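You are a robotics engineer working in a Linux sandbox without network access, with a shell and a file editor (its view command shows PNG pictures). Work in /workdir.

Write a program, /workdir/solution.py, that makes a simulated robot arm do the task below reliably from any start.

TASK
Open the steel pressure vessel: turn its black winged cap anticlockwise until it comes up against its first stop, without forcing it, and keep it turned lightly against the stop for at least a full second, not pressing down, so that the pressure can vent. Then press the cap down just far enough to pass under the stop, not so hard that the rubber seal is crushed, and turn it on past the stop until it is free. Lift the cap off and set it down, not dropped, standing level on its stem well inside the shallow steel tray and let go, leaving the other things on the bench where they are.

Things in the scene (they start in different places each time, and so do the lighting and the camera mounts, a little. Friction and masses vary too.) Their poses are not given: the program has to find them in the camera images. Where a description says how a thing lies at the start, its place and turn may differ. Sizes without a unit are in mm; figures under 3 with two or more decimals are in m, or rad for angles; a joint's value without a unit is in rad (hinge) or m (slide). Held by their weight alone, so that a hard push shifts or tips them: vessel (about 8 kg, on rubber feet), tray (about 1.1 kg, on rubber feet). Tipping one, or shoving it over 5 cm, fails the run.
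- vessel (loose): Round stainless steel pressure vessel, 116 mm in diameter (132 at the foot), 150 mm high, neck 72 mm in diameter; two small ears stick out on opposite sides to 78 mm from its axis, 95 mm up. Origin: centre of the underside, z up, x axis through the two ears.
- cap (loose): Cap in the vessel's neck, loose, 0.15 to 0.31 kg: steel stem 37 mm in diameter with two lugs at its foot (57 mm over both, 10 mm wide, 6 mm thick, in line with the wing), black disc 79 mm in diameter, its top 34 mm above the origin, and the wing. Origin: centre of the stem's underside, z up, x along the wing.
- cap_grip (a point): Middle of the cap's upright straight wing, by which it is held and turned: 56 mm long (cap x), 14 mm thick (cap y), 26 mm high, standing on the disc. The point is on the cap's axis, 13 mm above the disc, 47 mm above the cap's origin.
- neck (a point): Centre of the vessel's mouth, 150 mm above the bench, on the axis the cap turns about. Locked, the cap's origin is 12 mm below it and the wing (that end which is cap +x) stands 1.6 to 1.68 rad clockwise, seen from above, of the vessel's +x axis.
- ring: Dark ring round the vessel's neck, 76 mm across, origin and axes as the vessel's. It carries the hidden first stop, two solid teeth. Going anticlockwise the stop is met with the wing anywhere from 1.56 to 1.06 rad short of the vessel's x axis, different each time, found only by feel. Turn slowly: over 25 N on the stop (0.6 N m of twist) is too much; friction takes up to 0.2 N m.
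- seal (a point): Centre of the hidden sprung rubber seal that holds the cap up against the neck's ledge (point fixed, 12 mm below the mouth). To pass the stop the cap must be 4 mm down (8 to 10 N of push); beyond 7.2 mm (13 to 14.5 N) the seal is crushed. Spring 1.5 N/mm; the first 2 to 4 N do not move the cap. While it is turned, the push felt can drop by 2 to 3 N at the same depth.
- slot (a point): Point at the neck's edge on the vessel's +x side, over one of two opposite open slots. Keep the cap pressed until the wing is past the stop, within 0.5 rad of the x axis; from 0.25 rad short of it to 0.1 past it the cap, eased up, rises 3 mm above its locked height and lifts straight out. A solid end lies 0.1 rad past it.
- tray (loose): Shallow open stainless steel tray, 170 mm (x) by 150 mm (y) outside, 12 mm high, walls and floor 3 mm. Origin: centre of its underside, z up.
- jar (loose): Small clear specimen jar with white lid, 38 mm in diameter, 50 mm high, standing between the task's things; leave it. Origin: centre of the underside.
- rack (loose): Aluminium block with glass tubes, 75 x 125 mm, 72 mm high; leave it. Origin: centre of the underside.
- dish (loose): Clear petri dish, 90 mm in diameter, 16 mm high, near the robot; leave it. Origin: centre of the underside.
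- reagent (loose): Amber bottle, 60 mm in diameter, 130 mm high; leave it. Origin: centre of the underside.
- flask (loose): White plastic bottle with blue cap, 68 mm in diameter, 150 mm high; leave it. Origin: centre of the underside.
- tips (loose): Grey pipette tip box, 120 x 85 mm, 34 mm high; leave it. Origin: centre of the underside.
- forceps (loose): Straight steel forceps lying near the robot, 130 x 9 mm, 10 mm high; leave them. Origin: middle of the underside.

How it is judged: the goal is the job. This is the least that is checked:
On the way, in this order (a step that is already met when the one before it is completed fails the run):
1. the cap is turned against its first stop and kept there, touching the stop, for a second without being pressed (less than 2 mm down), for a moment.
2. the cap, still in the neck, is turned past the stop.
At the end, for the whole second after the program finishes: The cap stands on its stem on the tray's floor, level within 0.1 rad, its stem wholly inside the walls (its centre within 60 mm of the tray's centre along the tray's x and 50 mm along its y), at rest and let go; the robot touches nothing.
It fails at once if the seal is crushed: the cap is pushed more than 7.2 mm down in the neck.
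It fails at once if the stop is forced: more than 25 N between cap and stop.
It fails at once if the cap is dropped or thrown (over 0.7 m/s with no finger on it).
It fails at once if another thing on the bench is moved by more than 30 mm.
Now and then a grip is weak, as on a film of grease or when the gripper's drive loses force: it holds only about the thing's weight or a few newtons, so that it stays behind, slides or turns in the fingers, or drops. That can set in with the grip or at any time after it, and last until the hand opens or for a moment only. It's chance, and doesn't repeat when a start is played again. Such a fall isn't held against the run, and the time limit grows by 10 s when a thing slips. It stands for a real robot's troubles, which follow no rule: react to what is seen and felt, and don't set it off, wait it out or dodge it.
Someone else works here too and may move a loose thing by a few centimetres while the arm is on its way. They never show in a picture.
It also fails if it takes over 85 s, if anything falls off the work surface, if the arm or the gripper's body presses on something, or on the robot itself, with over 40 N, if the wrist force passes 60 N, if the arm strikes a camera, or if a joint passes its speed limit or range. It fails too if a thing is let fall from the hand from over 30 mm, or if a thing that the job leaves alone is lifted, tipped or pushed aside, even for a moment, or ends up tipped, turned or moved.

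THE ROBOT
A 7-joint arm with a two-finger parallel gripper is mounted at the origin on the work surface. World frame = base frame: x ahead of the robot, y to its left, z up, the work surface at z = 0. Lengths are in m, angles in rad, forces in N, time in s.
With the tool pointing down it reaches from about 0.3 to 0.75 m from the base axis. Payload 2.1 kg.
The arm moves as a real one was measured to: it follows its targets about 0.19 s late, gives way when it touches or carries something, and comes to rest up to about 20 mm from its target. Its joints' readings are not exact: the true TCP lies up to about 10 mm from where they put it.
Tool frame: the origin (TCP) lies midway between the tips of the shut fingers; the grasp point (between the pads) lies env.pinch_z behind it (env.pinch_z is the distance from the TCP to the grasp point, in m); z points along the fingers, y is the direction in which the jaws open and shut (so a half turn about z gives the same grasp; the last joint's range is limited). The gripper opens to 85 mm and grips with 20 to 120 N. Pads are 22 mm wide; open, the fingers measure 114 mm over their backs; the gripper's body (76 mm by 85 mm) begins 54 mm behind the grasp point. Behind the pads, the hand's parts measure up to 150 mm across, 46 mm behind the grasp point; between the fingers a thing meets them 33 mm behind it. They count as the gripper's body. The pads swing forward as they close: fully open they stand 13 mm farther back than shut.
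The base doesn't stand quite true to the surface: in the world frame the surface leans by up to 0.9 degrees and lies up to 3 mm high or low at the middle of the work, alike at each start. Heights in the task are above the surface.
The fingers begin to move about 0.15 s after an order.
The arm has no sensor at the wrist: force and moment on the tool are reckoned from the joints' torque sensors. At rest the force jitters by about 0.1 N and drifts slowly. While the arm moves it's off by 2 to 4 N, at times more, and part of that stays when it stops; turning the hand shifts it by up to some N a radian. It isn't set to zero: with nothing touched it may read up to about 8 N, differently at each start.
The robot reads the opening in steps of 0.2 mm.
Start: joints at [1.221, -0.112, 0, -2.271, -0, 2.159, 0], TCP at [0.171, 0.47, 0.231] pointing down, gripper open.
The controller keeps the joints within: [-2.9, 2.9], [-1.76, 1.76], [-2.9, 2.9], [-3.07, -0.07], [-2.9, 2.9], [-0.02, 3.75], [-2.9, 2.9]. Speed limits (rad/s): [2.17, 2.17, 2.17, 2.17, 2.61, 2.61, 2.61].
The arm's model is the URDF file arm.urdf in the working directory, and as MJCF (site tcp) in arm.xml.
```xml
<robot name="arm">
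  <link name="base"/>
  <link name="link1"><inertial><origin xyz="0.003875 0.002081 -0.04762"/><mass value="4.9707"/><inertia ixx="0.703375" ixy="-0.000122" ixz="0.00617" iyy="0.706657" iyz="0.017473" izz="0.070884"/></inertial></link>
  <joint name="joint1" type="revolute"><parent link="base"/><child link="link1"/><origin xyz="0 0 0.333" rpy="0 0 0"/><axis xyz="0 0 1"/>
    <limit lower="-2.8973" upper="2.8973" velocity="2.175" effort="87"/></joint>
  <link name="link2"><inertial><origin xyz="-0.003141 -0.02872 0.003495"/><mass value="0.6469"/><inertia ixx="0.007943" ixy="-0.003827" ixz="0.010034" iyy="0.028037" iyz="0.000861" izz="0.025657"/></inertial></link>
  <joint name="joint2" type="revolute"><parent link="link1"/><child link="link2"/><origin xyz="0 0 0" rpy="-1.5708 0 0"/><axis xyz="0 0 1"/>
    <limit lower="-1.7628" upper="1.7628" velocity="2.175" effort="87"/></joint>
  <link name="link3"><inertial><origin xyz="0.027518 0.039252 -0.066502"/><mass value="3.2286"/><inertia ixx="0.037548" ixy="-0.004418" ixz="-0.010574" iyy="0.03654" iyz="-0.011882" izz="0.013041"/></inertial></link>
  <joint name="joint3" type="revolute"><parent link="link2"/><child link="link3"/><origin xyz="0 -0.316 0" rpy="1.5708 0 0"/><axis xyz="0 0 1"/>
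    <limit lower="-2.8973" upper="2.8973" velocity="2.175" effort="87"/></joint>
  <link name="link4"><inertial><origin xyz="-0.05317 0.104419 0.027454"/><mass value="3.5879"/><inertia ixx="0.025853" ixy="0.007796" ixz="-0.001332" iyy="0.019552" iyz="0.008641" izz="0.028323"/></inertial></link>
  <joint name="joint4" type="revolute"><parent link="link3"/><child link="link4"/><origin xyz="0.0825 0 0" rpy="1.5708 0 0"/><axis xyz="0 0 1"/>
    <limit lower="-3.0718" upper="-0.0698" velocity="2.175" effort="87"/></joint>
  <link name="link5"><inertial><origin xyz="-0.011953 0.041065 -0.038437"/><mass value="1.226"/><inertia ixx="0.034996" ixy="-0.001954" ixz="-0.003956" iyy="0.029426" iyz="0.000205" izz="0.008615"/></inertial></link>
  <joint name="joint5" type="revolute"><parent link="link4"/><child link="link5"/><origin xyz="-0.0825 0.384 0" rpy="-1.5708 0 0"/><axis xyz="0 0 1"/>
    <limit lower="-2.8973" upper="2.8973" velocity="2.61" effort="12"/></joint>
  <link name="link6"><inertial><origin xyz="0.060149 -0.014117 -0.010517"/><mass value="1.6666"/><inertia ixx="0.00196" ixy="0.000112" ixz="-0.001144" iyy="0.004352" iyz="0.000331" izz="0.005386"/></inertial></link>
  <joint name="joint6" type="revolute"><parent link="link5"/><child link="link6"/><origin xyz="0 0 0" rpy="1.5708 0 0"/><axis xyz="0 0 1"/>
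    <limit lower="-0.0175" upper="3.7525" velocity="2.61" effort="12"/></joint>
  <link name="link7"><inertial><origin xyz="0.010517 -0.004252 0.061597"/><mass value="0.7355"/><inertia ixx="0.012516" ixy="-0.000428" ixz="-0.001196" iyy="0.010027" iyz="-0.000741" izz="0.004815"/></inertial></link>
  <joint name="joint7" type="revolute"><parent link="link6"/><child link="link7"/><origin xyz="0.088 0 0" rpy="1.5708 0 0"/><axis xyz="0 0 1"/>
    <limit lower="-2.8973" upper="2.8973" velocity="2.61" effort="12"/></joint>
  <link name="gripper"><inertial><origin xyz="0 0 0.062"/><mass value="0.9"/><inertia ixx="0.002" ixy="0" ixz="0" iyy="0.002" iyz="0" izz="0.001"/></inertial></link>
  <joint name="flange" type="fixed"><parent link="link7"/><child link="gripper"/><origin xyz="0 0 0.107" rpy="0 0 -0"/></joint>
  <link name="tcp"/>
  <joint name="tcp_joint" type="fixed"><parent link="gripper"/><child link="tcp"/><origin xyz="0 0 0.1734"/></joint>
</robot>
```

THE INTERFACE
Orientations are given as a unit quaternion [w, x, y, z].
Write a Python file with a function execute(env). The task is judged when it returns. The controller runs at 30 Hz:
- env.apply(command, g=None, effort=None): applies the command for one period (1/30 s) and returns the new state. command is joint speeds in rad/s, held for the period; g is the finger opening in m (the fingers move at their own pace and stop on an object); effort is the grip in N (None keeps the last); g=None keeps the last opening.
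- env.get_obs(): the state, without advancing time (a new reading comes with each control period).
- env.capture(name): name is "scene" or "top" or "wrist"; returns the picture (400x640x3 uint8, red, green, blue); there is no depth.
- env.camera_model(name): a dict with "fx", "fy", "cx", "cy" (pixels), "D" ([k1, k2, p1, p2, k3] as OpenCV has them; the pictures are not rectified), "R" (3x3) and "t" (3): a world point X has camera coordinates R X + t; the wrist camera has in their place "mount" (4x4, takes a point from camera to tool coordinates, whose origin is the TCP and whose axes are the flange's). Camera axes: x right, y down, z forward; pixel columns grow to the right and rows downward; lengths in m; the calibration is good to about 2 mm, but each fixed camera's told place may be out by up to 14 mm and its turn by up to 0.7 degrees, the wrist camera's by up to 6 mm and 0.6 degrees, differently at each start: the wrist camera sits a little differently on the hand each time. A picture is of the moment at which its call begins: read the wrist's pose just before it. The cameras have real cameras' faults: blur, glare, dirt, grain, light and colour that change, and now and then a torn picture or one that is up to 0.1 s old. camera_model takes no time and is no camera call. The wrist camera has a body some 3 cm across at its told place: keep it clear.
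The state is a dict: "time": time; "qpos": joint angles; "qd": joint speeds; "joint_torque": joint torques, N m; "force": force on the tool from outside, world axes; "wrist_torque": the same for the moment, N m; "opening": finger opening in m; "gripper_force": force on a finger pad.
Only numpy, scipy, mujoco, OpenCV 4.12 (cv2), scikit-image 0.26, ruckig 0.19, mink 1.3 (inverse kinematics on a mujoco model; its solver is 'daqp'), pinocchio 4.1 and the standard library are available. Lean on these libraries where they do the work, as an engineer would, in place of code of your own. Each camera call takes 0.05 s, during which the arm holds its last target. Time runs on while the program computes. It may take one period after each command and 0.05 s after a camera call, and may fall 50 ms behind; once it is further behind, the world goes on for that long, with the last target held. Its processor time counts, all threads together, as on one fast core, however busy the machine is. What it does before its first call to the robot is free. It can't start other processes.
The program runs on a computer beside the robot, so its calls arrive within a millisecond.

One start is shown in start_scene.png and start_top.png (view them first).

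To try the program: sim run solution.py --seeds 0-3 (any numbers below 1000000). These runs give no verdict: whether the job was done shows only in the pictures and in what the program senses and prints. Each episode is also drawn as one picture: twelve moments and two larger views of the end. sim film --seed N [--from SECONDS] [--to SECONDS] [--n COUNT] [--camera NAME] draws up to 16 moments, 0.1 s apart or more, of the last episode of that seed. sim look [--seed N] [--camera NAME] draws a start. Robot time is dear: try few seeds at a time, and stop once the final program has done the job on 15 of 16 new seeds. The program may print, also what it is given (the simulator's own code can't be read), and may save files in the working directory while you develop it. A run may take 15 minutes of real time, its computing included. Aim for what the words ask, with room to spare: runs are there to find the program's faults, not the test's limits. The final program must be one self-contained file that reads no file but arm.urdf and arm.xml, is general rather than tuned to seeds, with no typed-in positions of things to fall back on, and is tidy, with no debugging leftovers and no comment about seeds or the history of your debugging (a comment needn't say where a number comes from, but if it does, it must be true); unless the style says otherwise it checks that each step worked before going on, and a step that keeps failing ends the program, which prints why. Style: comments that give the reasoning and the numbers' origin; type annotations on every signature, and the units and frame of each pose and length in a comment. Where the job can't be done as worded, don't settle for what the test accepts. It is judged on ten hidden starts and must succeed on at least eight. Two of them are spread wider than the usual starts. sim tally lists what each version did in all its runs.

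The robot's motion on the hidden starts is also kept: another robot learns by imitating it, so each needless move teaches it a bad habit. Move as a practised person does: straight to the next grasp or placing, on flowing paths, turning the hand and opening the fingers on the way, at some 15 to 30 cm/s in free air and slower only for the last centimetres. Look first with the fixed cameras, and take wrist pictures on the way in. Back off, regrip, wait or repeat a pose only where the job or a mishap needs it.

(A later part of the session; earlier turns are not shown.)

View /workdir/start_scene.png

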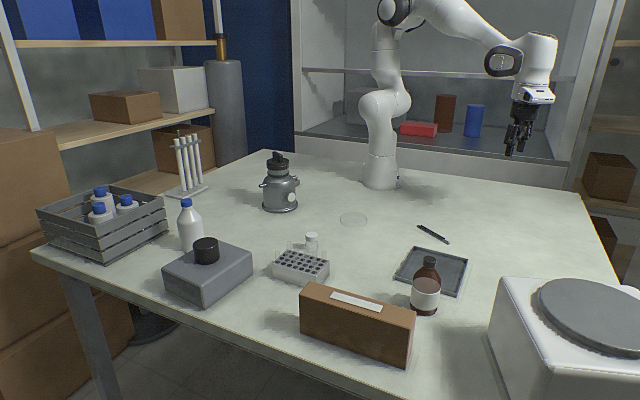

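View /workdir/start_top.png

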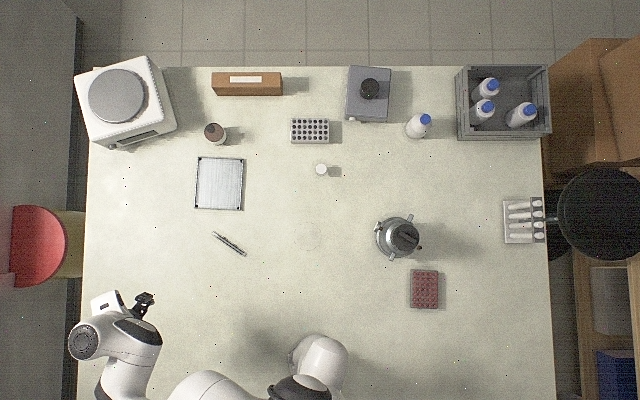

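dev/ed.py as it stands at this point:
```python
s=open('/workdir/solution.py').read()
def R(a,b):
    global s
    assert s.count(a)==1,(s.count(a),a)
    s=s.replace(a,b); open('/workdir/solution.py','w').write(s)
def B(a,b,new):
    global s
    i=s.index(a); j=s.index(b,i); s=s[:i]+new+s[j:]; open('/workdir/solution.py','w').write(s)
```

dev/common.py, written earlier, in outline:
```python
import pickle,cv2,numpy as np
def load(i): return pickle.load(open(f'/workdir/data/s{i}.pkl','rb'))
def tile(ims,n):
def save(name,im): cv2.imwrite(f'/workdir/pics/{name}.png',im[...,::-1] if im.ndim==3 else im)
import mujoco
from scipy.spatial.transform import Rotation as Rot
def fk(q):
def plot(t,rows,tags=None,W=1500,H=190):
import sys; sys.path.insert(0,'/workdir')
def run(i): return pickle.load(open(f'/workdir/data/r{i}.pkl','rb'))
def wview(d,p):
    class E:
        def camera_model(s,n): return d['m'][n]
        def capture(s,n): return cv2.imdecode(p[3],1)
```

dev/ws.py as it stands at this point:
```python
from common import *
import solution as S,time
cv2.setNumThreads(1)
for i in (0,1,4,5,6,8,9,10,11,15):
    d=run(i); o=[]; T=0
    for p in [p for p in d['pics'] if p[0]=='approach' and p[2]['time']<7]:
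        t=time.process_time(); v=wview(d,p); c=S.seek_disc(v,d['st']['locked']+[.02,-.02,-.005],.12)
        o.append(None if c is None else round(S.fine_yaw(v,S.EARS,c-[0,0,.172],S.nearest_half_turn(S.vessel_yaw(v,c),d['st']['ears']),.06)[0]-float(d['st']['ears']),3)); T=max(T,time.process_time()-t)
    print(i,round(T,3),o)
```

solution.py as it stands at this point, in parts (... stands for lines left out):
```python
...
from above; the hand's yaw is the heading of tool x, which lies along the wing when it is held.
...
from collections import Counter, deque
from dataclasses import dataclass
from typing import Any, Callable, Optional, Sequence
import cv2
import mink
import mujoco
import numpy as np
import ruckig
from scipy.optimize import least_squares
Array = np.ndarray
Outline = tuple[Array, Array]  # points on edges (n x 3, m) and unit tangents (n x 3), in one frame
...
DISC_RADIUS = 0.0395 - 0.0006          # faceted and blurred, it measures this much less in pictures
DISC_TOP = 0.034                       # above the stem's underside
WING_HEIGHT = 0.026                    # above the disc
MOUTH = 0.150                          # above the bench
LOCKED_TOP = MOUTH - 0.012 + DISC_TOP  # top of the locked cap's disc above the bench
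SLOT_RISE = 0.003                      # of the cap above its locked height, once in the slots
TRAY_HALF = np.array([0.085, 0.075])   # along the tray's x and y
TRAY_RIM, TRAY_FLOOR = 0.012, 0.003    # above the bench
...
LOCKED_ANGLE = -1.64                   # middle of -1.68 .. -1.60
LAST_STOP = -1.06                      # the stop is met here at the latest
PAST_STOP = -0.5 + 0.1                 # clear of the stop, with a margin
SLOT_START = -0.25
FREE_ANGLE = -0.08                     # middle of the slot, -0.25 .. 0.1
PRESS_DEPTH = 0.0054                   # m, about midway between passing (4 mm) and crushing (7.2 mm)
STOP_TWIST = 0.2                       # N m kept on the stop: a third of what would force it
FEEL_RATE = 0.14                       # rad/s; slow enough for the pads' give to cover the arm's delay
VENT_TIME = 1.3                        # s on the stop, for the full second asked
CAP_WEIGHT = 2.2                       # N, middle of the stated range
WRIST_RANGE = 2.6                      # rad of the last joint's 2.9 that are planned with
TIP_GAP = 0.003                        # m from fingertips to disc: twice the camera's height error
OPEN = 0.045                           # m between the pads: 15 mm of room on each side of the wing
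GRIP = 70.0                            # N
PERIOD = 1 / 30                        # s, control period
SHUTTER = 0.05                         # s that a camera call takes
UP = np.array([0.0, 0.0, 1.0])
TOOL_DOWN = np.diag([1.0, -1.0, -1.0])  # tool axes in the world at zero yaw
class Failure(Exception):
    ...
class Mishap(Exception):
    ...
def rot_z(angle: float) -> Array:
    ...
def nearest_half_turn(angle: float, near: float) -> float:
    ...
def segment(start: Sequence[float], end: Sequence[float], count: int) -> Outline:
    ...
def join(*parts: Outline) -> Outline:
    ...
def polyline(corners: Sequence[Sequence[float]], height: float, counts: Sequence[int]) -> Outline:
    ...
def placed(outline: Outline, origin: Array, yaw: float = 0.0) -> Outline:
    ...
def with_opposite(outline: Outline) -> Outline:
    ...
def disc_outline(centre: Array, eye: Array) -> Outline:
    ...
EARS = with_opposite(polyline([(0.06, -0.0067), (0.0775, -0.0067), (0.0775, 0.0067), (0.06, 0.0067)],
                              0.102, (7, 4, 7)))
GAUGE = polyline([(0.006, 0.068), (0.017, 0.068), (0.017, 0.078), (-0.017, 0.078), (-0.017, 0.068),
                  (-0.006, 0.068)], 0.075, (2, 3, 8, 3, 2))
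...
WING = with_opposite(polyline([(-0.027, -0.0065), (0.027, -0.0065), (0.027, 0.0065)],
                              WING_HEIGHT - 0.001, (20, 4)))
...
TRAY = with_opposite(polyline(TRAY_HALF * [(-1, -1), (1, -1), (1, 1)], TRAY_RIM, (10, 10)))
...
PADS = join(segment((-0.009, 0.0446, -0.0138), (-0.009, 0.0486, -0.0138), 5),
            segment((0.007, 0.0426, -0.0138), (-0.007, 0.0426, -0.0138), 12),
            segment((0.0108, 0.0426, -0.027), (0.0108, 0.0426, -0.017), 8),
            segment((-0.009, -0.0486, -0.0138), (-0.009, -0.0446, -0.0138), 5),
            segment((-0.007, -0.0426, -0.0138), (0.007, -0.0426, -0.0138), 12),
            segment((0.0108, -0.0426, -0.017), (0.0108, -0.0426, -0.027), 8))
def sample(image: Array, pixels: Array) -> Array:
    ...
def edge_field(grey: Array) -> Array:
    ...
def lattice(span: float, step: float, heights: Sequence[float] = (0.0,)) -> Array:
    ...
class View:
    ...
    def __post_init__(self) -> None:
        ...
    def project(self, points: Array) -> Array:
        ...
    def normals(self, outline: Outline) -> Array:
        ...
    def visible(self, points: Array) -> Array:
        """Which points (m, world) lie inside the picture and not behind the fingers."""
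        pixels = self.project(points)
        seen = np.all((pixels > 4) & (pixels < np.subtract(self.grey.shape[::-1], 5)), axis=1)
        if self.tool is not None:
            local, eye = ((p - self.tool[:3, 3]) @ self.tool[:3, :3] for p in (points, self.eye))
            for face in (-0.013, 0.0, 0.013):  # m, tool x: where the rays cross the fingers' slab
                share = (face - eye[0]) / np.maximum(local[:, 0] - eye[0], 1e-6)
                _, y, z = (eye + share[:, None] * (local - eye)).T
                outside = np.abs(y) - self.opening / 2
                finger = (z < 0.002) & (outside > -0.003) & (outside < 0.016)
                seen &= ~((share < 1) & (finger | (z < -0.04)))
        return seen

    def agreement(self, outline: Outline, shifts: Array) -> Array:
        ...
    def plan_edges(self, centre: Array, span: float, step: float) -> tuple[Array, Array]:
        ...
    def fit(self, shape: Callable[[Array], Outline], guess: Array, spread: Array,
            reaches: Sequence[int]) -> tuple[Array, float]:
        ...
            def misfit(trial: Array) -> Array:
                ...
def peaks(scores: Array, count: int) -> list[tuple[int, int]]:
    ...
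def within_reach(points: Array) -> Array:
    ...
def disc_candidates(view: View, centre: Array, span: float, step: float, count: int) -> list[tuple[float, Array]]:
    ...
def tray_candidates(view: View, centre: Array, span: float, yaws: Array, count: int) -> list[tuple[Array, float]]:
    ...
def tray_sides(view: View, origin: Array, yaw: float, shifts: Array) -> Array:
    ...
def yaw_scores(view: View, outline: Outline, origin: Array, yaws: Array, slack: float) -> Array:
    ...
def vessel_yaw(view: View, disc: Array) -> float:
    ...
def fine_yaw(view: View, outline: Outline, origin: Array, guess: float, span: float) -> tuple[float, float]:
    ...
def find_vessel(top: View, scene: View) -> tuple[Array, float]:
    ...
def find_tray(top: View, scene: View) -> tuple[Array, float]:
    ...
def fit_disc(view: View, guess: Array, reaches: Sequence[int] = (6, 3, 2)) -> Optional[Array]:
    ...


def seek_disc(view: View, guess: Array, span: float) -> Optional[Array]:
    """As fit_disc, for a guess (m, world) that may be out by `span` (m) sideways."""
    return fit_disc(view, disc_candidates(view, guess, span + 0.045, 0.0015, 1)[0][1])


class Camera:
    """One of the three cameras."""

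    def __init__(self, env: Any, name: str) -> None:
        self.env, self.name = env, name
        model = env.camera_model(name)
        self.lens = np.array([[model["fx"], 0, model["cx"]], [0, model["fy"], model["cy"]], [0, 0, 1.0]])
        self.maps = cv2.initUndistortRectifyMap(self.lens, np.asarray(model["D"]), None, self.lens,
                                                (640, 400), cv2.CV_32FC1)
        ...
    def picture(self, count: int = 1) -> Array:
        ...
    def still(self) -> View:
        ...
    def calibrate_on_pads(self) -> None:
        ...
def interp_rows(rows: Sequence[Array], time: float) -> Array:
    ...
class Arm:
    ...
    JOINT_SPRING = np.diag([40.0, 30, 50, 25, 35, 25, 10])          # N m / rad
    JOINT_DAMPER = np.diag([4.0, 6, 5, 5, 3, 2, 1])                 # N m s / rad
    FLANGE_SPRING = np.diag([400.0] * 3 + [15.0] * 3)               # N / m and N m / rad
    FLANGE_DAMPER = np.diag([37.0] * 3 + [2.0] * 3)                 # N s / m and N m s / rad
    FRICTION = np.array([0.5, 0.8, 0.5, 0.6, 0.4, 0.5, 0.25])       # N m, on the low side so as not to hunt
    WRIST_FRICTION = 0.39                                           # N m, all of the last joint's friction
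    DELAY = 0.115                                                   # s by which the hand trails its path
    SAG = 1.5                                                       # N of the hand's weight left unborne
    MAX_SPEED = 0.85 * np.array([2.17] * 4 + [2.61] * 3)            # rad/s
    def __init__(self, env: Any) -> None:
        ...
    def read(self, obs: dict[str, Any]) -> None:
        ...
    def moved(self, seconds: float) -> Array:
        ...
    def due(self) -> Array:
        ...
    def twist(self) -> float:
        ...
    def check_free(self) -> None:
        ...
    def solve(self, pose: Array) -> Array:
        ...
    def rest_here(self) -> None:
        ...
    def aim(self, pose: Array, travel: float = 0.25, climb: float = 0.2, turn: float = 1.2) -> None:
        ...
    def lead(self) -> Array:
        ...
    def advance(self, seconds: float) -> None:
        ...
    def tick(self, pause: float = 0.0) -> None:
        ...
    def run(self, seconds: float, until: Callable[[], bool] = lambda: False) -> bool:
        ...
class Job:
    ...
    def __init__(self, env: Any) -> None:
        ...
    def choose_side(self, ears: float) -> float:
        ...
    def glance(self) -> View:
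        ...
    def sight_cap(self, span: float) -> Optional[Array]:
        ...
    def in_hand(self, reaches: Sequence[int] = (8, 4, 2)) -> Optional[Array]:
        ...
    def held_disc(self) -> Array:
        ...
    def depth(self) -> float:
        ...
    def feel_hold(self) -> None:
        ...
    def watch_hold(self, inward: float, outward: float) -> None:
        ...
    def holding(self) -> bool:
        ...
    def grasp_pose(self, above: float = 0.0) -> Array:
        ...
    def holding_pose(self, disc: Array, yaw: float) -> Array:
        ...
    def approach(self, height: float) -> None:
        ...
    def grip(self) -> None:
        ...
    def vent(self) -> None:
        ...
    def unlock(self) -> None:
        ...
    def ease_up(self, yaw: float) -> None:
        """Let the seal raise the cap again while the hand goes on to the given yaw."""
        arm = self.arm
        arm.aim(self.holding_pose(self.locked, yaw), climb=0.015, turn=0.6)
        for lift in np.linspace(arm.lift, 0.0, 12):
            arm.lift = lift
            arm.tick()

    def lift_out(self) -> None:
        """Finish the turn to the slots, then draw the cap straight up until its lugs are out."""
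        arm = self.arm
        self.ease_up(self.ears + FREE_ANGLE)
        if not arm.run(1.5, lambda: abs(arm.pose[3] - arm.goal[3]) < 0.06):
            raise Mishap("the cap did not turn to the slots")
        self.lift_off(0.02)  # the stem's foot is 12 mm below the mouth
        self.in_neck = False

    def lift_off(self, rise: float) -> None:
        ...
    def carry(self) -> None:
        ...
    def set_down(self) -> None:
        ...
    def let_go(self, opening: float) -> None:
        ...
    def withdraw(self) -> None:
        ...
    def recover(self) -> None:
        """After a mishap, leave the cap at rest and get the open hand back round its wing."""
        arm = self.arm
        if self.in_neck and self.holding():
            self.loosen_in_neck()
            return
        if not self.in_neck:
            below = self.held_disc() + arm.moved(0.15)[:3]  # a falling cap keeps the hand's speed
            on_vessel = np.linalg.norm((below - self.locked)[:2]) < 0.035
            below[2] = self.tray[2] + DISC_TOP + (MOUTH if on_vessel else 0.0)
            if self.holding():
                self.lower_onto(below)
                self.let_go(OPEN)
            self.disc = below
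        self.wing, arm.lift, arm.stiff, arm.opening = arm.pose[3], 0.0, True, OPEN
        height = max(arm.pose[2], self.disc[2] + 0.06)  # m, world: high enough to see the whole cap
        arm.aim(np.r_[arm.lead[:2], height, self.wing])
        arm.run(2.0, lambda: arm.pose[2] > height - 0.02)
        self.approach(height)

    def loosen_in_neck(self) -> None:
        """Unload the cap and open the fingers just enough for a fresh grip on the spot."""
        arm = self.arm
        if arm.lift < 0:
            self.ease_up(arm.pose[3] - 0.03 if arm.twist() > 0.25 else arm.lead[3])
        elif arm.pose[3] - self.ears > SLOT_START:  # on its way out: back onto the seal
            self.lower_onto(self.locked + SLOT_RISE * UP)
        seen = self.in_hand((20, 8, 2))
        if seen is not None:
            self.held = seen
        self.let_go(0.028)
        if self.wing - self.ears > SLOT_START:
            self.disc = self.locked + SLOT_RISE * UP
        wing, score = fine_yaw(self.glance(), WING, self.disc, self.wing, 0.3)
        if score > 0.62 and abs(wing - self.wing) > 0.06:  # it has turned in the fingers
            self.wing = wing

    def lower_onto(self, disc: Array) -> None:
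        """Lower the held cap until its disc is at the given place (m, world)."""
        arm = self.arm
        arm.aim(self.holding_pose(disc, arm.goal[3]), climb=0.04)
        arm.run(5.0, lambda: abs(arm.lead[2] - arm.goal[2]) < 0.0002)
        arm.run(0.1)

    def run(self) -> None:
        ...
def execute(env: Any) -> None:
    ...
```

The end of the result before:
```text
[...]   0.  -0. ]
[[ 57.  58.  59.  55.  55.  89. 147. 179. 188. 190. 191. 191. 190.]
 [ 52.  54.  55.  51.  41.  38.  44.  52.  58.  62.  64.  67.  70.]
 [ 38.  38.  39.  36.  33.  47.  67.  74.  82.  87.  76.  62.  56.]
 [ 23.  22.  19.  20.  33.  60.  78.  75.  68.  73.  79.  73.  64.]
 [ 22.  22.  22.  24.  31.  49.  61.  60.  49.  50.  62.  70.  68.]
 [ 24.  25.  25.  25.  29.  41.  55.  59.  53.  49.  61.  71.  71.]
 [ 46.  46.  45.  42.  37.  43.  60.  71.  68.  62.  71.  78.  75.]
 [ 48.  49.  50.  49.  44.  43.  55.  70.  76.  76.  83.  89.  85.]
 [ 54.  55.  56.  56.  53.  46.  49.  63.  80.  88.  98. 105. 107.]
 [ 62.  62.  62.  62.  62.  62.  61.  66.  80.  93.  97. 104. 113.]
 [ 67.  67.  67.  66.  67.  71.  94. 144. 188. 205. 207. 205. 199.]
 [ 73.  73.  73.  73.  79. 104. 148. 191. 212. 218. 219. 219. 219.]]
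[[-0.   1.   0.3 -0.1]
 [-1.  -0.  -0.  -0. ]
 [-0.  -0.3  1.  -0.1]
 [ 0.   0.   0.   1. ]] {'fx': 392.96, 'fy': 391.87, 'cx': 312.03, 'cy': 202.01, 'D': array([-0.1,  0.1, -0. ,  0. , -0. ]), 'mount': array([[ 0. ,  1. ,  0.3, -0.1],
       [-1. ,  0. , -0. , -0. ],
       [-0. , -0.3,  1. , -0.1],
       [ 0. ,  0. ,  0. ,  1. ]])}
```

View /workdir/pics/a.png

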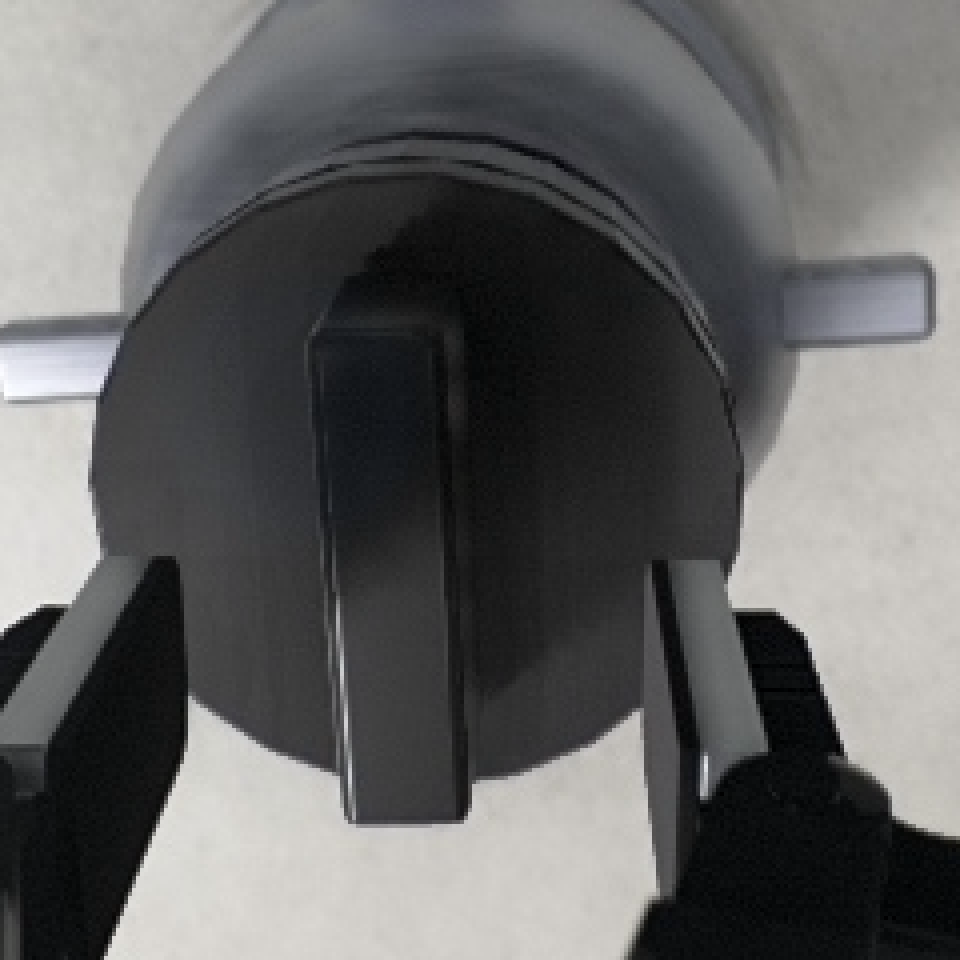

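```bash
cd /workdir; python3 - <<'E'
import sys; sys.path.insert(0,'dev')
from ed import R,B
B("    return fit_disc(view, disc_candidates","\n\nclass Camera",'''    candidates = disc_candidates(view, guess, span + 0.045, 0.0015, 3)
    # From some heights the vessel's body looks just as large and round, but it is not black.
    places = np.array([place for score, place in candidates if score >= candidates[0][0] - 0.12])
    brightness = sample(view.grey, view.project(places[:, None] + lattice(0.024, 0.006))).mean(1)
    return fit_disc(view, places[brightness.argmin()])
''')
R("(finger | (z < -0.04))","(finger | linkage)")
R("                seen &= ~((share","                linkage = (z < -0.04) & (outside > -0.008)\n                seen &= ~((share")
R("        self.ease_up(self.ears + FREE_ANGLE)\n","        self.ease_up(self.ears + FREE_ANGLE)\n")
B("        arm.aim(self.holding_pose(self.locked, yaw), climb=0.015","    def lift_out",'''        arm.aim(self.holding_pose(self.locked + max(0.0, -self.depth()) * UP, yaw), climb=0.015, turn=0.6)
        while arm.lift < 0:
            arm.lift = min(0.0, arm.lift + 1.0)
            arm.tick()

''')
R('''    def lower_onto(self, disc: Array) -> None:
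        """Lower the held cap until its disc is at the given place (m, world)."""''','''    def lower_to(self, height: float) -> None:
        """Lower the held cap straight down until its disc is at the given height (m, world)."""''')
R("arm.aim(self.holding_pose(disc, arm.goal[3]), climb=0.04)","arm.aim(np.r_[arm.lead[:2], height + self.held[2], arm.lead[3]], climb=0.04)")
R("self.lower_onto(below)","self.lower_to(below[2])")
R("self.lower_onto(self.locked + SLOT_RISE * UP)","self.lower_to(self.locked[2] + SLOT_RISE)")
E
cat > dev/ws.py <<'E'
from common import *
import solution as S,time
for i in (0,1,3,4,5,6,7,8,9,10,11,12,15):
    d=run(i); o=[]
    for p in [p for p in d['pics'] if p[0]=='approach' and p[2]['time']<7]:
        v=wview(d,p); c=S.seek_disc(v,d['st']['locked'],.06)
        o.append('--' if c is None else '%.0f/%.1f'%(np.linalg.norm((c-d['st']['locked'])[:2])*1e3,(c-d['st']['locked'])[2]*1e3))
    print(i,*o)
E
python3 dev/ws.py; sed -n '/^class Arm/,$p' solution.py
```

```text
0 5/-0.8 4/-0.5 3/-0.9 3/-0.5 2/-0.8 2/-1.2 1/-1.6 0/-0.8 1/-1.8 1/-1.6 -- 1/-1.4
1 9/-5.4 7/-5.0 5/-3.2 4/-2.0 4/-1.7 4/-1.4 3/-1.6 2/-1.1 1/-0.6 1/-0.7 1/-0.5 1/-0.7 1/-0.6 0/-0.2 0/-0.5 0/-0.4
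3 -- 4/-1.8 3/-1.5 3/-1.0 3/-1.1 2/-0.9 2/-0.7 1/-0.7 1/-0.6 1/-0.5 1/-0.4 0/-0.2
4 7/-5.9 4/-4.3 3/-2.4 3/-2.4 2/-2.0 2/-1.9 1/-1.9 1/-2.0 1/-1.6 1/-1.8 1/-1.7 1/-1.8 1/-1.8
5 -- 5/-0.8 4/-0.7 4/-1.2 4/-1.0 3/-0.8 3/-1.1 2/-0.6 2/-0.9 2/-0.9 1/-0.8 1/-0.6 1/-0.5
6 5/-1.0 3/-1.1 2/-0.7 2/-0.2 2/-0.6 2/-1.0 1/-1.2 1/-0.9 1/-1.2 1/-0.9 1/-0.9 -- 1/-0.6
7 -- 5/-2.0 4/-0.8 3/-0.8 3/-0.6 3/-0.8 2/-1.0 1/-0.4 1/-0.3 1/-0.4 1/-0.2 0/-0.2
8 -- 4/2.8 3/-1.0 2/-1.1 2/-1.1 2/-1.5 -- -- -- -- -- -- -- --
9 6/-5.8 4/-3.1 4/-1.8 3/-1.4 3/-1.1 2/-1.1 1/-0.9 1/-0.9 1/-0.8 1/-0.8 1/-0.7 0/-0.6
10 6/-3.5 4/-1.8 3/-1.4 3/-1.2 2/-1.3 2/-2.0 1/-2.5 1/-2.2 1/-2.2 1/-2.1 1/-1.9 1/-2.3
11 8/-6.8 5/-4.4 4/-2.9 2/-2.1 2/-1.8 2/-1.6 1/-1.7 1/-1.2 0/-1.4 0/-1.2 0/-1.3 1/-1.3 1/-1.4
12 -- -- -- -- 3/-0.4 3/-0.4 3/-0.3 3/-0.9 2/-0.6 2/-0.8 1/-0.6 1/-0.5 1/0.4 1/-0.2 1/-0.4 0/-0.7
15 4/1.6 4/0.0 3/-0.6 3/-0.6 2/-0.7 2/-0.5 1/-0.7 1/-0.9 1/-0.7 0/-0.9 0/-0.8 0/-0.9
class Arm:
    """Leads the downward-pointing hand along jerk-limited paths.

    A "pose" is (x, y, z, yaw) of the TCP: m and rad, world. The robot hangs on its joint targets by
    soft springs and has sticky joints, so each target is set off from the wanted angles by the stretch
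    that gives the torque needed. The springs, friction and delay were matched to logged free moves.
    """

    JOINT_SPRING = np.diag([40.0, 30, 50, 25, 35, 25, 10])          # N m / rad
    JOINT_DAMPER = np.diag([4.0, 6, 5, 5, 3, 2, 1])                 # N m s / rad
    FLANGE_SPRING = np.diag([400.0] * 3 + [15.0] * 3)               # N / m and N m / rad
    FLANGE_DAMPER = np.diag([37.0] * 3 + [2.0] * 3)                 # N s / m and N m s / rad
    FRICTION = np.array([0.5, 0.8, 0.5, 0.6, 0.4, 0.5, 0.25])       # N m, on the low side so as not to hunt
    WRIST_FRICTION = 0.39                                           # N m, all of the last joint's friction
    DELAY = 0.115                                                   # s by which the hand trails its path
    SAG = 1.5                                                       # N of the hand's weight left unborne
    MAX_SPEED = 0.85 * np.array([2.17] * 4 + [2.61] * 3)            # rad/s

    def __init__(self, env: Any) -> None:
        self.model = mujoco.MjModel.from_xml_path("arm.xml")
        self.sensed, self.wanted = mink.Configuration(self.model), mink.Configuration(self.model)
        self.reach_task = mink.FrameTask("tcp", "site", position_cost=1.0, orientation_cost=0.3)
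        self.elbow_task = mink.PostureTask(self.model, cost=[0, 0, 0.1, 0, 0, 0, 0])  # keeps the elbow up
        self.elbow_task.set_target(np.zeros(7))
        self.limits = [mink.ConfigurationLimit(self.model, min_distance_from_limits=0.05)]
        self.planner, self.path = ruckig.Ruckig(4), ruckig.InputParameter(4)
        self.path.max_acceleration, self.path.max_jerk = [0.5, 0.5, 0.45, 3.0], [4.0, 4.0, 15.0, 20.0]

        self.env = env
        self.trail: deque[Array] = deque(maxlen=15)  # rows of time and sensed pose
        self.opening: Optional[float] = None         # m, as ordered
        self.effort = GRIP                           # N
        self.lift = 0.0                              # N upward on the TCP, for a load or a push
        self.stiff = True                            # whether joint errors are worked off
        self.read(env.get_obs())
        self.target = self.obs["qpos"].copy()
        self.rest_here()

    def read(self, obs: dict[str, Any]) -> None:
        """Take in a state."""
        self.obs, self.time = obs, obs["time"]
        self.sensed.update(obs["qpos"])
        self.tool = self.sensed.get_transform_frame_to_world("tcp", "site").as_matrix()  # tool to world, m
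        yaw = nearest_half_turn(np.arctan2(self.tool[1, 0], self.tool[0, 0]), obs["qpos"][0] - obs["qpos"][6])
        self.pose = np.r_[self.tool[:3, 3], yaw]
        self.trail.append(np.r_[self.time, self.pose])

    def moved(self, seconds: float) -> Array:
        """Change of the pose over the last seconds."""
        return self.pose - interp_rows(self.trail, self.time - seconds)

    def due(self) -> Array:
        """The joint angles that the arm should have reached by the latest reading."""
        return interp_rows(self.plan, self.obs["time"] - self.DELAY)

    def twist(self) -> float:
        """Twist (N m) of the yielding hand as it turns anticlockwise, from how far it trails its path.

        The moment reading wanders by 0.25 N m while the hand turns; this is steady to about 0.01.
        """
        behind = self.due() + self.trim - self.obs["qpos"]
        spring = self.JOINT_SPRING[6, 6] * -behind[6] + self.FLANGE_SPRING[5, 5] * (behind[0] + behind[2] - behind[6])
        return float(spring + self.FRICTION[6] - self.WRIST_FRICTION)

    def check_free(self) -> None:
        """Stop if the hand, which should be in free air, feels more than the reading's own error."""
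        if np.linalg.norm(self.obs["force"]) > 25:
            self.rest_here()
            self.run(0.1)
            raise Failure("the hand ran into something")

    def solve(self, pose: Array) -> Array:
        """Joint angles for a pose close to the last one solved."""
        turn = mink.SO3.from_matrix(rot_z(pose[3]) @ TOOL_DOWN)
        self.reach_task.set_target(mink.SE3.from_rotation_and_translation(turn, np.array(pose[:3])))
        for _ in range(2):
            step = mink.solve_ik(self.wanted, [self.reach_task, self.elbow_task], 1.0, "daqp", 1e-6,
                                 limits=self.limits)
            self.wanted.integrate_inplace(step, 1.0)
        return self.wanted.q

    def rest_here(self) -> None:
        """Make the sensed pose the wanted one, which takes the strain out of the arm's springs."""
        self.wanted.update(self.obs["qpos"])
        self.path.current_position = self.pose.tolist()
        self.path.current_velocity = self.path.current_acceleration = [0.0] * 4
        self.aim(self.pose)
        self.trim = self.obs["qpos"] - self.solve(self.pose)  # rad added to the targets
        self.speed = np.zeros(7)                              # rad/s, wanted
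        self.plan = deque([np.r_[self.time - PERIOD, self.wanted.q]], maxlen=12)  # rows of time and angles

    def aim(self, pose: Array, travel: float = 0.25, climb: float = 0.2, turn: float = 1.2) -> None:
        """Head for a pose from the present motion, at the given top speeds (m/s, m/s, rad/s)."""
        self.goal = np.round(pose, 8)
        self.path.target_position = self.goal.tolist()
        self.path.max_velocity = [travel, travel, climb, turn]

    @property
    def lead(self) -> Array:
        """The pose that the path has reached."""
        return np.array(self.path.current_position)

    def advance(self, seconds: float) -> None:
        """Move the path on towards the goal."""
        path, trajectory = self.path, ruckig.Trajectory(4)
        together, alone = ruckig.Synchronization.Time, ruckig.Synchronization.No
        # Height is timed on its own, so that a rise or a descent blends into the travel. Timing the
        # rest together can fail numerically when next to nothing of the way is left.
        for timing in ([together, together, alone, together], [alone] * 4):
            path.per_dof_synchronization = timing
            try:
                self.planner.calculate(path, trajectory)
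            except (ruckig.RuckigError, ValueError):
                continue
            state = np.round(trajectory.at_time(min(seconds, trajectory.duration)), 8).tolist()
            path.current_position, path.current_velocity, path.current_acceleration = state
            return

    def tick(self, pause: float = 0.0) -> None:
        """Run one control period. The path is led ahead by half of a pause (s) known to follow."""
        self.time = self.env.get_obs()["time"]
        now = self.time + pause / 2
        elapsed = float(np.clip(now - self.plan[-1][0], PERIOD / 2, 3 * PERIOD))
        self.advance(elapsed)
        angles = self.solve(self.lead)
        speed = (angles - self.plan[-1][1:]) / elapsed
        acceleration, self.speed = (speed - self.speed) / elapsed, speed
        self.plan.append(np.r_[now, angles])

        urge = speed / 0.004  # which way each joint is to slide, saturating at 1
        if self.stiff:
            error = self.due() - self.obs["qpos"]
            urge += error / 0.002
            self.trim = np.clip(self.trim + 1.5 * elapsed * error, -0.03, 0.03)

        data, flange, tcp, inertial = self.wanted.data, np.zeros((6, 7)), np.zeros((3, 7)), np.zeros(7)
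        mujoco.mj_forward(self.model, data)
        mujoco.mj_jacBody(self.model, data, flange[:3], flange[3:], self.model.body("gripper").id)
        mujoco.mj_jacSite(self.model, data, tcp, None, self.model.site("tcp").id)
        mujoco.mj_mulM(self.model, data, inertial, acceleration)
        torque = (inertial + (self.JOINT_DAMPER + flange.T @ self.FLANGE_DAMPER @ flange) @ speed
                  + self.FRICTION * np.clip(urge, -1, 1) + tcp[2] * (self.SAG + self.lift))
        stretch = np.linalg.solve(self.JOINT_SPRING + flange.T @ self.FLANGE_SPRING @ flange, torque)
        command = (angles + self.trim + stretch - self.target) / PERIOD
        command /= max(1.0, np.max(np.abs(command) / self.MAX_SPEED))
        self.target += command * PERIOD
        self.read(self.env.apply(command, self.opening, self.effort))

    def run(self, seconds: float, until: Callable[[], bool] = lambda: False) -> bool:
        """Keep going until the condition holds (True) or the time is up (False)."""
        end = self.time + seconds
        while self.time < end:
            self.tick()
            if until():
                return True
        return False


# ---------------------------------------------------------------------------------------------------
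# The job
# ---------------------------------------------------------------------------------------------------

class Job:
    """The steps of the job, and what is known about the things so far."""

    def __init__(self, env: Any) -> None:
        self.arm = Arm(env)
        self.wrist = Camera(env, "wrist")
        self.wrist.calibrate_on_pads()
        top, scene = Camera(env, "top").still(), Camera(env, "scene").still()
        self.disc, ears = find_vessel(top, scene)         # m, world: centre of the top of the cap's disc
        self.ears = self.choose_side(ears)                # yaw of the vessel
        self.wing = self.ears + LOCKED_ANGLE              # yaw of the cap
        self.tray, self.tray_yaw = find_tray(top, scene)  # m, world
        self.locked = self.disc.copy()                    # m, world: the disc with the cap up against its ledge
        self.held = TIP_GAP * UP                          # m, tool: the disc in the shut fingers
        self.stop: Optional[float] = None                 # yaw of the wing on the stop, once vented
        self.vent_twist = 0.0                             # N m that held it there
        self.press = PRESS_DEPTH                          # m
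        self.handled, self.in_neck = False, True

    # -- Looking and feeling --

    def choose_side(self, ears: float) -> float:
        """Of the vessel's equivalent yaws, the nearest whose whole turn suits the last joint's range."""
        bearing = np.arctan2(self.disc[1], self.disc[0])  # joint 1; joint 7 is this less the hand's yaw
        options = [yaw for yaw in ears + np.pi * np.arange(-2, 3)
                   if max(abs(bearing - yaw), abs(bearing - yaw - LOCKED_ANGLE)) < WRIST_RANGE]
        return min(options, key=lambda yaw: abs(yaw + LOCKED_ANGLE - self.arm.pose[3]))

    def glance(self) -> View:
        """Move on for a period, then take a wrist picture."""
        arm = self.arm
        arm.tick(SHUTTER)
        return View(self.wrist.picture(), self.wrist.lens, arm.tool @ self.wrist.mount, arm.tool, arm.obs["opening"])

    def sight_cap(self, span: float) -> Optional[Array]:
        """Disc (m, world), wing yaw and vessel yaw, if an upright cap is within `span` (m) of where expected."""
        view = self.glance()
        disc = seek_disc(view, self.disc, span)
        if disc is None:
            return None
        if not self.handled:  # the ears show far better than the black wing, and fix its yaw to 0.04 rad
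            rough = nearest_half_turn(vessel_yaw(view, disc), self.ears)
            if abs(rough - self.ears) > 0.2:
                rough = self.choose_side(rough)
            ears = fine_yaw(view, EARS, disc - LOCKED_TOP * UP, rough, 0.06)[0]
            return np.r_[disc, ears + LOCKED_ANGLE, ears]
        # A cap that lies upside down is round too, but it is some 20 mm higher and shows no wing.
        support = disc[2] - DISC_TOP - self.tray[2]
        wing, score = fine_yaw(view, WING, disc, self.wing, np.pi / 2)
        if score < 0.62 or min(abs(support), abs(support - MOUTH + 0.007)) > 0.013:
            return None
        bearing = np.arctan2(disc[1], disc[0])
        if not self.in_neck and abs(bearing - wing) > WRIST_RANGE:
            wing = nearest_half_turn(wing, bearing)
        return np.r_[disc, wing, self.ears]

    def in_hand(self, reaches: Sequence[int] = (8, 4, 2)) -> Optional[Array]:
        """Look where the disc is in the fingers (m, tool); None if it is not near where it was."""
        view = self.glance()
        disc = fit_disc(view, self.held_disc(), reaches)
        return None if disc is None else (disc - view.tool[:3, 3]) @ view.tool[:3, :3]

    def held_disc(self) -> Array:
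        """Where the disc is (m, world), given how it sits in the fingers."""
        return self.arm.tool[:3, 3] + self.arm.tool[:3, :3] @ self.held

    def depth(self) -> float:
        """How far the held cap is below its locked height, m."""
        return float(self.locked[2] - self.held_disc()[2])

    def feel_hold(self) -> None:
        """Raise a Mishap unless the pads press firmly on something as thick as the wing."""
        if not (0.011 < self.arm.obs["opening"] < 0.016 and self.arm.obs["gripper_force"] > GRIP / 3):
            raise Mishap("the fingers have no firm hold of the wing")

    def watch_hold(self, inward: float, outward: float) -> None:
        """Raise a Mishap if two pictures running show the cap slid into or out of the hand by more (m)."""
        for reaches in ((8, 4, 2), (20, 8, 2)):
            seen = self.in_hand(reaches)
            if seen is not None and -inward < seen[2] - self.held[2] < outward:
                return
        if seen is not None:  # a spoilt picture is no sign of sliding
            self.held = seen
            raise Mishap("the cap slid in the fingers")

    def holding(self) -> bool:
        """Whether the fingers are shut on something."""
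        return self.arm.opening == 0.0 and self.arm.obs["opening"] > 0.008
< truncated lines 264-283 >
...t(*offset[:2])
            agreed = len(sightings) > 3 and np.linalg.norm(sightings[-1][:2] - sightings[-2][:2]) < 0.006
            lined_up = (lined_up or agreed) and distance < 0.01 and abs(offset[3]) < 0.15
            if lined_up:
                arm.aim(self.grasp_pose(), climb=float(np.clip(1.6 * offset[2], 0.04, 0.15)))
                if offset[2] < 0.014:  # lower down the fingers hide too much of the disc
                    return
            elif distance < 0.07 and len(sightings) > 1:
                arm.aim(self.grasp_pose(WING_HEIGHT + 0.015), climb=0.12)
            else:
                arm.aim(np.r_[self.disc[:2], height, self.wing], climb=0.08)
            arm.run(0.05)
            arm.check_free()
            if distance > 0.09:
                continue
            sighting = self.sight_cap(0.06 if len(sightings) > 3 else 0.12)
            if sighting is not None:
                sightings.append(sighting)
            if len(sightings) > 2:
                # The median of three shrugs off one stale or torn picture, yet follows a moved vessel.
                best = np.median(sightings[-3:], axis=0)
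                self.disc, self.wing, self.ears = best[:3], best[3], best[4]
        raise Failure("the wrist camera got no steady sight of an upright cap")

    def grip(self) -> None:
        """Finish the descent, shut the fingers on the wing and note how the cap sits in them."""
        arm = self.arm
        arm.aim(self.grasp_pose(), climb=0.03)
        deadline = arm.time + 3
        while np.any(np.abs(arm.pose - arm.goal) > [0.002, 0.002, 0.0007, 0.015]):
            arm.tick()
            if arm.obs["gripper_force"] > 3.0 or arm.time > deadline:  # open pads feel nothing in free air
                raise Mishap("the hand did not get down round the wing")
        arm.opening, arm.effort, self.handled = 0.0, GRIP, True
        arm.run(0.25)
        arm.stiff = False  # the fingers are about to meet the wing: from here on the cap guides the hand
        arm.run(1.0, lambda: arm.obs["opening"] < 0.016)
        arm.run(0.06)
        arm.rest_here()
        self.held = (self.disc - arm.tool[:3, 3]) @ arm.tool[:3, :3] * [1, 0, 1]
        looks = [look for look in (self.in_hand() for _ in range(3)) if look is not None]
        if looks:
            self.held = np.median(looks, axis=0)
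        self.feel_hold()

    def vent(self) -> None:
        """Turn until a light twist no longer moves the cap, and keep that twist on it."""
        arm = self.arm
        arm.lift = 1.0  # N: rather a slight pull than any push, so that the cap rides on its ledge
        end = self.holding_pose(self.held_disc(), self.ears + LAST_STOP + 0.15)
        deadline, moving, friction = arm.time + 18, arm.time, [0.1]
        while arm.time - moving < VENT_TIME:
            # What the free turn takes is friction; only the excess bears on the stop.
            limit = np.clip(np.median(friction) + STOP_TWIST, 0.22, 0.42)
            arm.aim(end, turn=FEEL_RATE * float(np.clip((limit - arm.twist()) / STOP_TWIST, 0.002, 1.0)))
            arm.tick()
            self.feel_hold()
            rate = arm.moved(0.2)[3] / 0.2
            if rate > FEEL_RATE / 3:
                friction.append(arm.twist())
            if rate > 0.012 or arm.twist() < limit - 0.1:
                moving = arm.time
            if arm.time > deadline or arm.pose[3] > end[3] - 0.03:
                raise Mishap("the stop was not felt")
        self.watch_hold(0.001, 0.001)
        if arm.pose[2] < end[2] - 0.001:
            raise Mishap("the cap was pressed while it vented")
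        self.stop, self.vent_twist, self.locked = arm.pose[3], limit, self.held_disc()

    def unlock(self) -> None:
        """Press the cap down and turn it until it is past the stop."""
        arm = self.arm
        pressed = self.locked - self.press * UP
        # Letting the twist off keeps the lugs from dragging on the teeth and then jumping too deep.
        start = self.holding_pose(pressed, arm.pose[3] - (0.025 if arm.twist() > 0.15 else 0.0))
        arm.aim(start, climb=0.007, turn=0.15)
        deadline, next_look, extra, turning = arm.time + 10, arm.time, 1.0, False
        while arm.pose[3] < self.ears + PAST_STOP:
            # The seal's stated 3 N + 1.5 N/mm is pushed for outright, and the rest is learned from the depth.
            due = np.clip(self.press - (arm.lead[2] - start[2]), 0.0, self.press)
            excess = self.depth() - self.press
            if due > self.press - 1e-4 or excess > 0:
                extra = np.clip(extra - 7000 * PERIOD * np.clip(excess, -0.0007, 0.002), -4.0, 3.5)
            arm.lift = max(arm.lift - 1.0, -(min(1.0, due / 0.001) * (2.0 + extra) + 1500 * due))
            if arm.time < next_look:
                arm.tick()
            else:
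                self.watch_hold(0.001, 0.002)
                next_look = arm.time + 0.25
            self.feel_hold()
            turning = turning or excess > -0.0005
            if turning:
                at_stop = arm.pose[3] < self.stop + 0.035
                arm.aim(self.holding_pose(pressed, self.ears + FREE_ANGLE), climb=0.007,
                        turn=0.1 if at_stop else 0.6)
                if arm.twist() > (self.vent_twist + 0.05 if at_stop else 0.5):
                    self.press = min(self.press + 0.0003, PRESS_DEPTH + 0.0006)
                    raise Mishap("the cap did not pass under the stop")
            if arm.time > deadline:
                raise Mishap("the cap did not go down and round")

    def ease_up(self, yaw: float) -> None:
        """Let the seal raise the cap again while the hand goes on to the given yaw."""
        arm = self.arm
        arm.aim(self.holding_pose(self.locked + max(0.0, -self.depth()) * UP, yaw), climb=0.015, turn=0.6)
        while arm.lift < 0:
            arm.lift = min(0.0, arm.lift + 1.0)
            arm.tick()

    def lift_out(self) -> None:
        """Finish the turn to the slots, then draw the cap straight up until its lugs are out."""
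        arm = self.arm
        self.ease_up(self.ears + FREE_ANGLE)
        if not arm.run(1.5, lambda: abs(arm.pose[3] - arm.goal[3]) < 0.06):
            raise Mishap("the cap did not turn to the slots")
        self.lift_off(0.02)  # the stem's foot is 12 mm below the mouth
        self.in_neck = False

    def lift_off(self, rise: float) -> None:
        """Start the held cap straight upward and return once it has come along by `rise` (m)."""
        arm = self.arm
        arm.lift, arm.stiff = CAP_WEIGHT, True
        start, idle, deadline = arm.pose[2], arm.obs["force"][2], arm.time + 4
        while (risen := arm.pose[2] - start) < rise:
            # Slow at first: should the cap stay behind, the hand stops while still round the wing.
            arm.aim(np.r_[arm.goal[:2], start + rise + 0.025, arm.goal[3]], climb=0.035 if risen < 0.02 else 0.15)
            self.watch_hold(0.003, 0.002)
            arm.tick()
            self.feel_hold()
            if arm.obs["force"][2] < idle - 15 or arm.time > deadline:
                raise Mishap("the cap did not come up")

    def carry(self) -> None:
        """Sweep over to the tray, tracking it, and start down towards its floor."""
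        arm, sightings = self.arm, [np.r_[self.tray, self.tray_yaw]]
        arm.stiff = True
        bearing = np.arctan2(self.tray[1], self.tray[0])
        yaw = np.clip(arm.goal[3], bearing - WRIST_RANGE, bearing + WRIST_RANGE)
        height, deadline = arm.goal[2], arm.time + 10
        while arm.time < deadline:
            standing = self.holding_pose(self.tray + (TRAY_FLOOR + DISC_TOP) * UP, yaw)
            distance = np.linalg.norm(arm.lead[:2] - standing[:2])
            # The cap stays above the bottles' tops until it is over the tray.
            arm.aim(np.r_[standing[:2], height, yaw] if distance > 0.06 else standing, climb=0.18)
            if arm.run(0.12, lambda: distance < 0.015 and arm.lead[2] < standing[2] + 0.06):
                return
            if not self.holding():
                raise Mishap("the cap fell from the fingers")
            if arm.lead[2] < standing[2] + 0.09:  # a picture now would delay the braking
                continue
            view = self.glance()
            disc = fit_disc(view, self.held_disc(), (12, 4, 2))
            if disc is not None and self.held_disc()[2] - disc[2] > 0.002:
                # It is sliding and there is no nearer place to put it: squeeze harder and allow for it.
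                arm.effort, self.held = 120.0, (disc - view.tool[:3, 3]) @ view.tool[:3, :3]
            if distance < 0.12:
                turns = self.tray_yaw + np.linspace(-0.2, 0.2, 5)
                origin, turn = tray_candidates(view, self.tray, 0.18, turns, 1)[0]
                if tray_sides(view, origin, turn, lattice(0.003, 0.001))[1] > 0.3:
                    sightings.append(np.r_[origin, turn])
                    best = np.median(sightings[-3:], axis=0)
                    self.tray, self.tray_yaw = best[:3], best[3]
        raise Failure("the hand did not reach the tray")

    def set_down(self) -> None:
        """Sink slowly until the tray's floor stops the cap; the bench's lean leaves its height unsure."""
        arm = self.arm
        expected = arm.goal[2]
        arm.aim(arm.goal - [0, 0, 0.03, 0], climb=0.025)
        arm.run(2.0, lambda: arm.lead[2] < expected + 0.008)
        arm.stiff = False
        if not arm.run(2.5, lambda: arm.moved(0.12)[2] > -0.0005 and arm.pose[2] - arm.lead[2] > 0.006):
            raise Mishap("the cap did not meet the tray's floor")

    def let_go(self, opening: float) -> None:
        """Take the strain off and open the fingers to the given width (m)."""
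        arm = self.arm
        self.disc, self.wing = self.held_disc(), arm.pose[3]
        arm.lift, arm.opening = 0.0, opening
        arm.rest_here()
        if not arm.run(1.5, lambda: arm.obs["opening"] > 0.025):
            raise Failure("the fingers did not open")
        arm.stiff = True

    def withdraw(self) -> None:
        """Rise clear of the cap, checking on the way that it stands well inside the tray."""
        arm = self.arm
        arm.aim(self.grasp_pose(0.07))
        arm.run(2.0, lambda: arm.pose[2] > arm.goal[2] - 0.01)
        for _ in range(3):
            view = self.glance()
            disc = seek_disc(view, np.r_[self.disc[:2], self.tray[2] + TRAY_FLOOR + DISC_TOP], 0.02)
            origin, turn = tray_candidates(view, self.tray, 0.18, self.tray_yaw + np.linspace(-0.2, 0.2, 5), 1)[0]
            if tray_sides(view, origin, turn, lattice(0.003, 0.001))[1] > 0.3:
                self.tray, self.tray_yaw = origin, turn
            if disc is not None:
                place = (disc - self.tray) @ rot_z(self.tray_yaw) - (TRAY_FLOOR + DISC_TOP) * UP  # m, tray axes
                if np.all(np.abs(place) < [0.045, 0.035, 0.015]):
                    arm.run(0.2)
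                    print(f"The cap stands in the tray, {1000 * np.hypot(*place[:2]):.0f} mm from its centre.")
                    return
        raise Mishap("the cap is not standing well inside the tray")

    def recover(self) -> None:
        """After a mishap, leave the cap at rest and get the open hand back round its wing."""
        arm = self.arm
        if self.in_neck and self.holding():
            self.loosen_in_neck()
            return
        if not self.in_neck:
            below = self.held_disc() + arm.moved(0.15)[:3]  # a falling cap keeps the hand's speed
            on_vessel = np.linalg.norm((below - self.locked)[:2]) < 0.035
            below[2] = self.tray[2] + DISC_TOP + (MOUTH if on_vessel else 0.0)
            if self.holding():
                self.lower_to(below[2])
                self.let_go(OPEN)
            self.disc = below
        self.wing, arm.lift, arm.stiff, arm.opening = arm.pose[3], 0.0, True, OPEN
        height = max(arm.pose[2], self.disc[2] + 0.06)  # m, world: high enough to see the whole cap
        arm.aim(np.r_[arm.lead[:2], height, self.wing])
        arm.run(2.0, lambda: arm.pose[2] > height - 0.02)
        self.approach(height)

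    def loosen_in_neck(self) -> None:
        """Unload the cap and open the fingers just enough for a fresh grip on the spot."""
        arm = self.arm
        if arm.lift < 0:
            self.ease_up(arm.pose[3] - 0.03 if arm.twist() > 0.25 else arm.lead[3])
        elif arm.pose[3] - self.ears > SLOT_START:  # on its way out: back onto the seal
            self.lower_to(self.locked[2] + SLOT_RISE)
        seen = self.in_hand((20, 8, 2))
        if seen is not None:
            self.held = seen
        self.let_go(0.028)
        if self.wing - self.ears > SLOT_START:
            self.disc = self.locked + SLOT_RISE * UP
        wing, score = fine_yaw(self.glance(), WING, self.disc, self.wing, 0.3)
        if score > 0.62 and abs(wing - self.wing) > 0.06:  # it has turned in the fingers
            self.wing = wing

    def lower_to(self, height: float) -> None:
        """Lower the held cap straight down until its disc is at the given height (m, world)."""
        arm = self.arm
        arm.aim(np.r_[arm.lead[:2], height + self.held[2], arm.lead[3]], climb=0.04)
        arm.run(5.0, lambda: abs(arm.lead[2] - arm.goal[2]) < 0.0002)
        arm.run(0.1)

    def run(self) -> None:
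        """Do the whole job, taking it up again where it stood after each mishap."""
        self.approach(LOCKED_TOP + WING_HEIGHT + 0.07)
        # The top camera is out by about as much at the tray as it was at the vessel.
        self.tray += self.disc - self.locked
        self.locked = self.disc.copy()
        mishaps: Counter[str] = Counter()
        while True:
            try:
                self.grip()
                if self.stop is None:
                    self.vent()
                if self.in_neck:
                    self.unlock()
                    self.lift_out()
                else:  # from the bench: over the tray's wall if that is all, else over the bottles
                    near = np.linalg.norm((self.disc - self.tray)[:2]) < 0.11
                    self.lift_off(0.02 + (0.0 if near else max(0.0, self.locked[2] - self.disc[2])))
                self.carry()
                self.set_down()
                self.let_go(OPEN)
                self.withdraw()
                return
            except Mishap as mishap:
                mishaps[str(mishap)] += 1
                if mishaps[str(mishap)] == 6 or self.arm.time > 75:
                    raise Failure(f"after {mishaps.total()} mishaps, {mishap}") from mishap
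                print(f"Gripping again at {self.arm.time:.1f} s: {mishap}.")
                self.recover()


def execute(env: Any) -> None:
    """Entry point."""
    cv2.setNumThreads(1)  # the time of all threads counts, so more of them gain nothing
    try:
        Job(env).run()
    except Failure as failure:
        print(f"Gave up: {failure}.")
```

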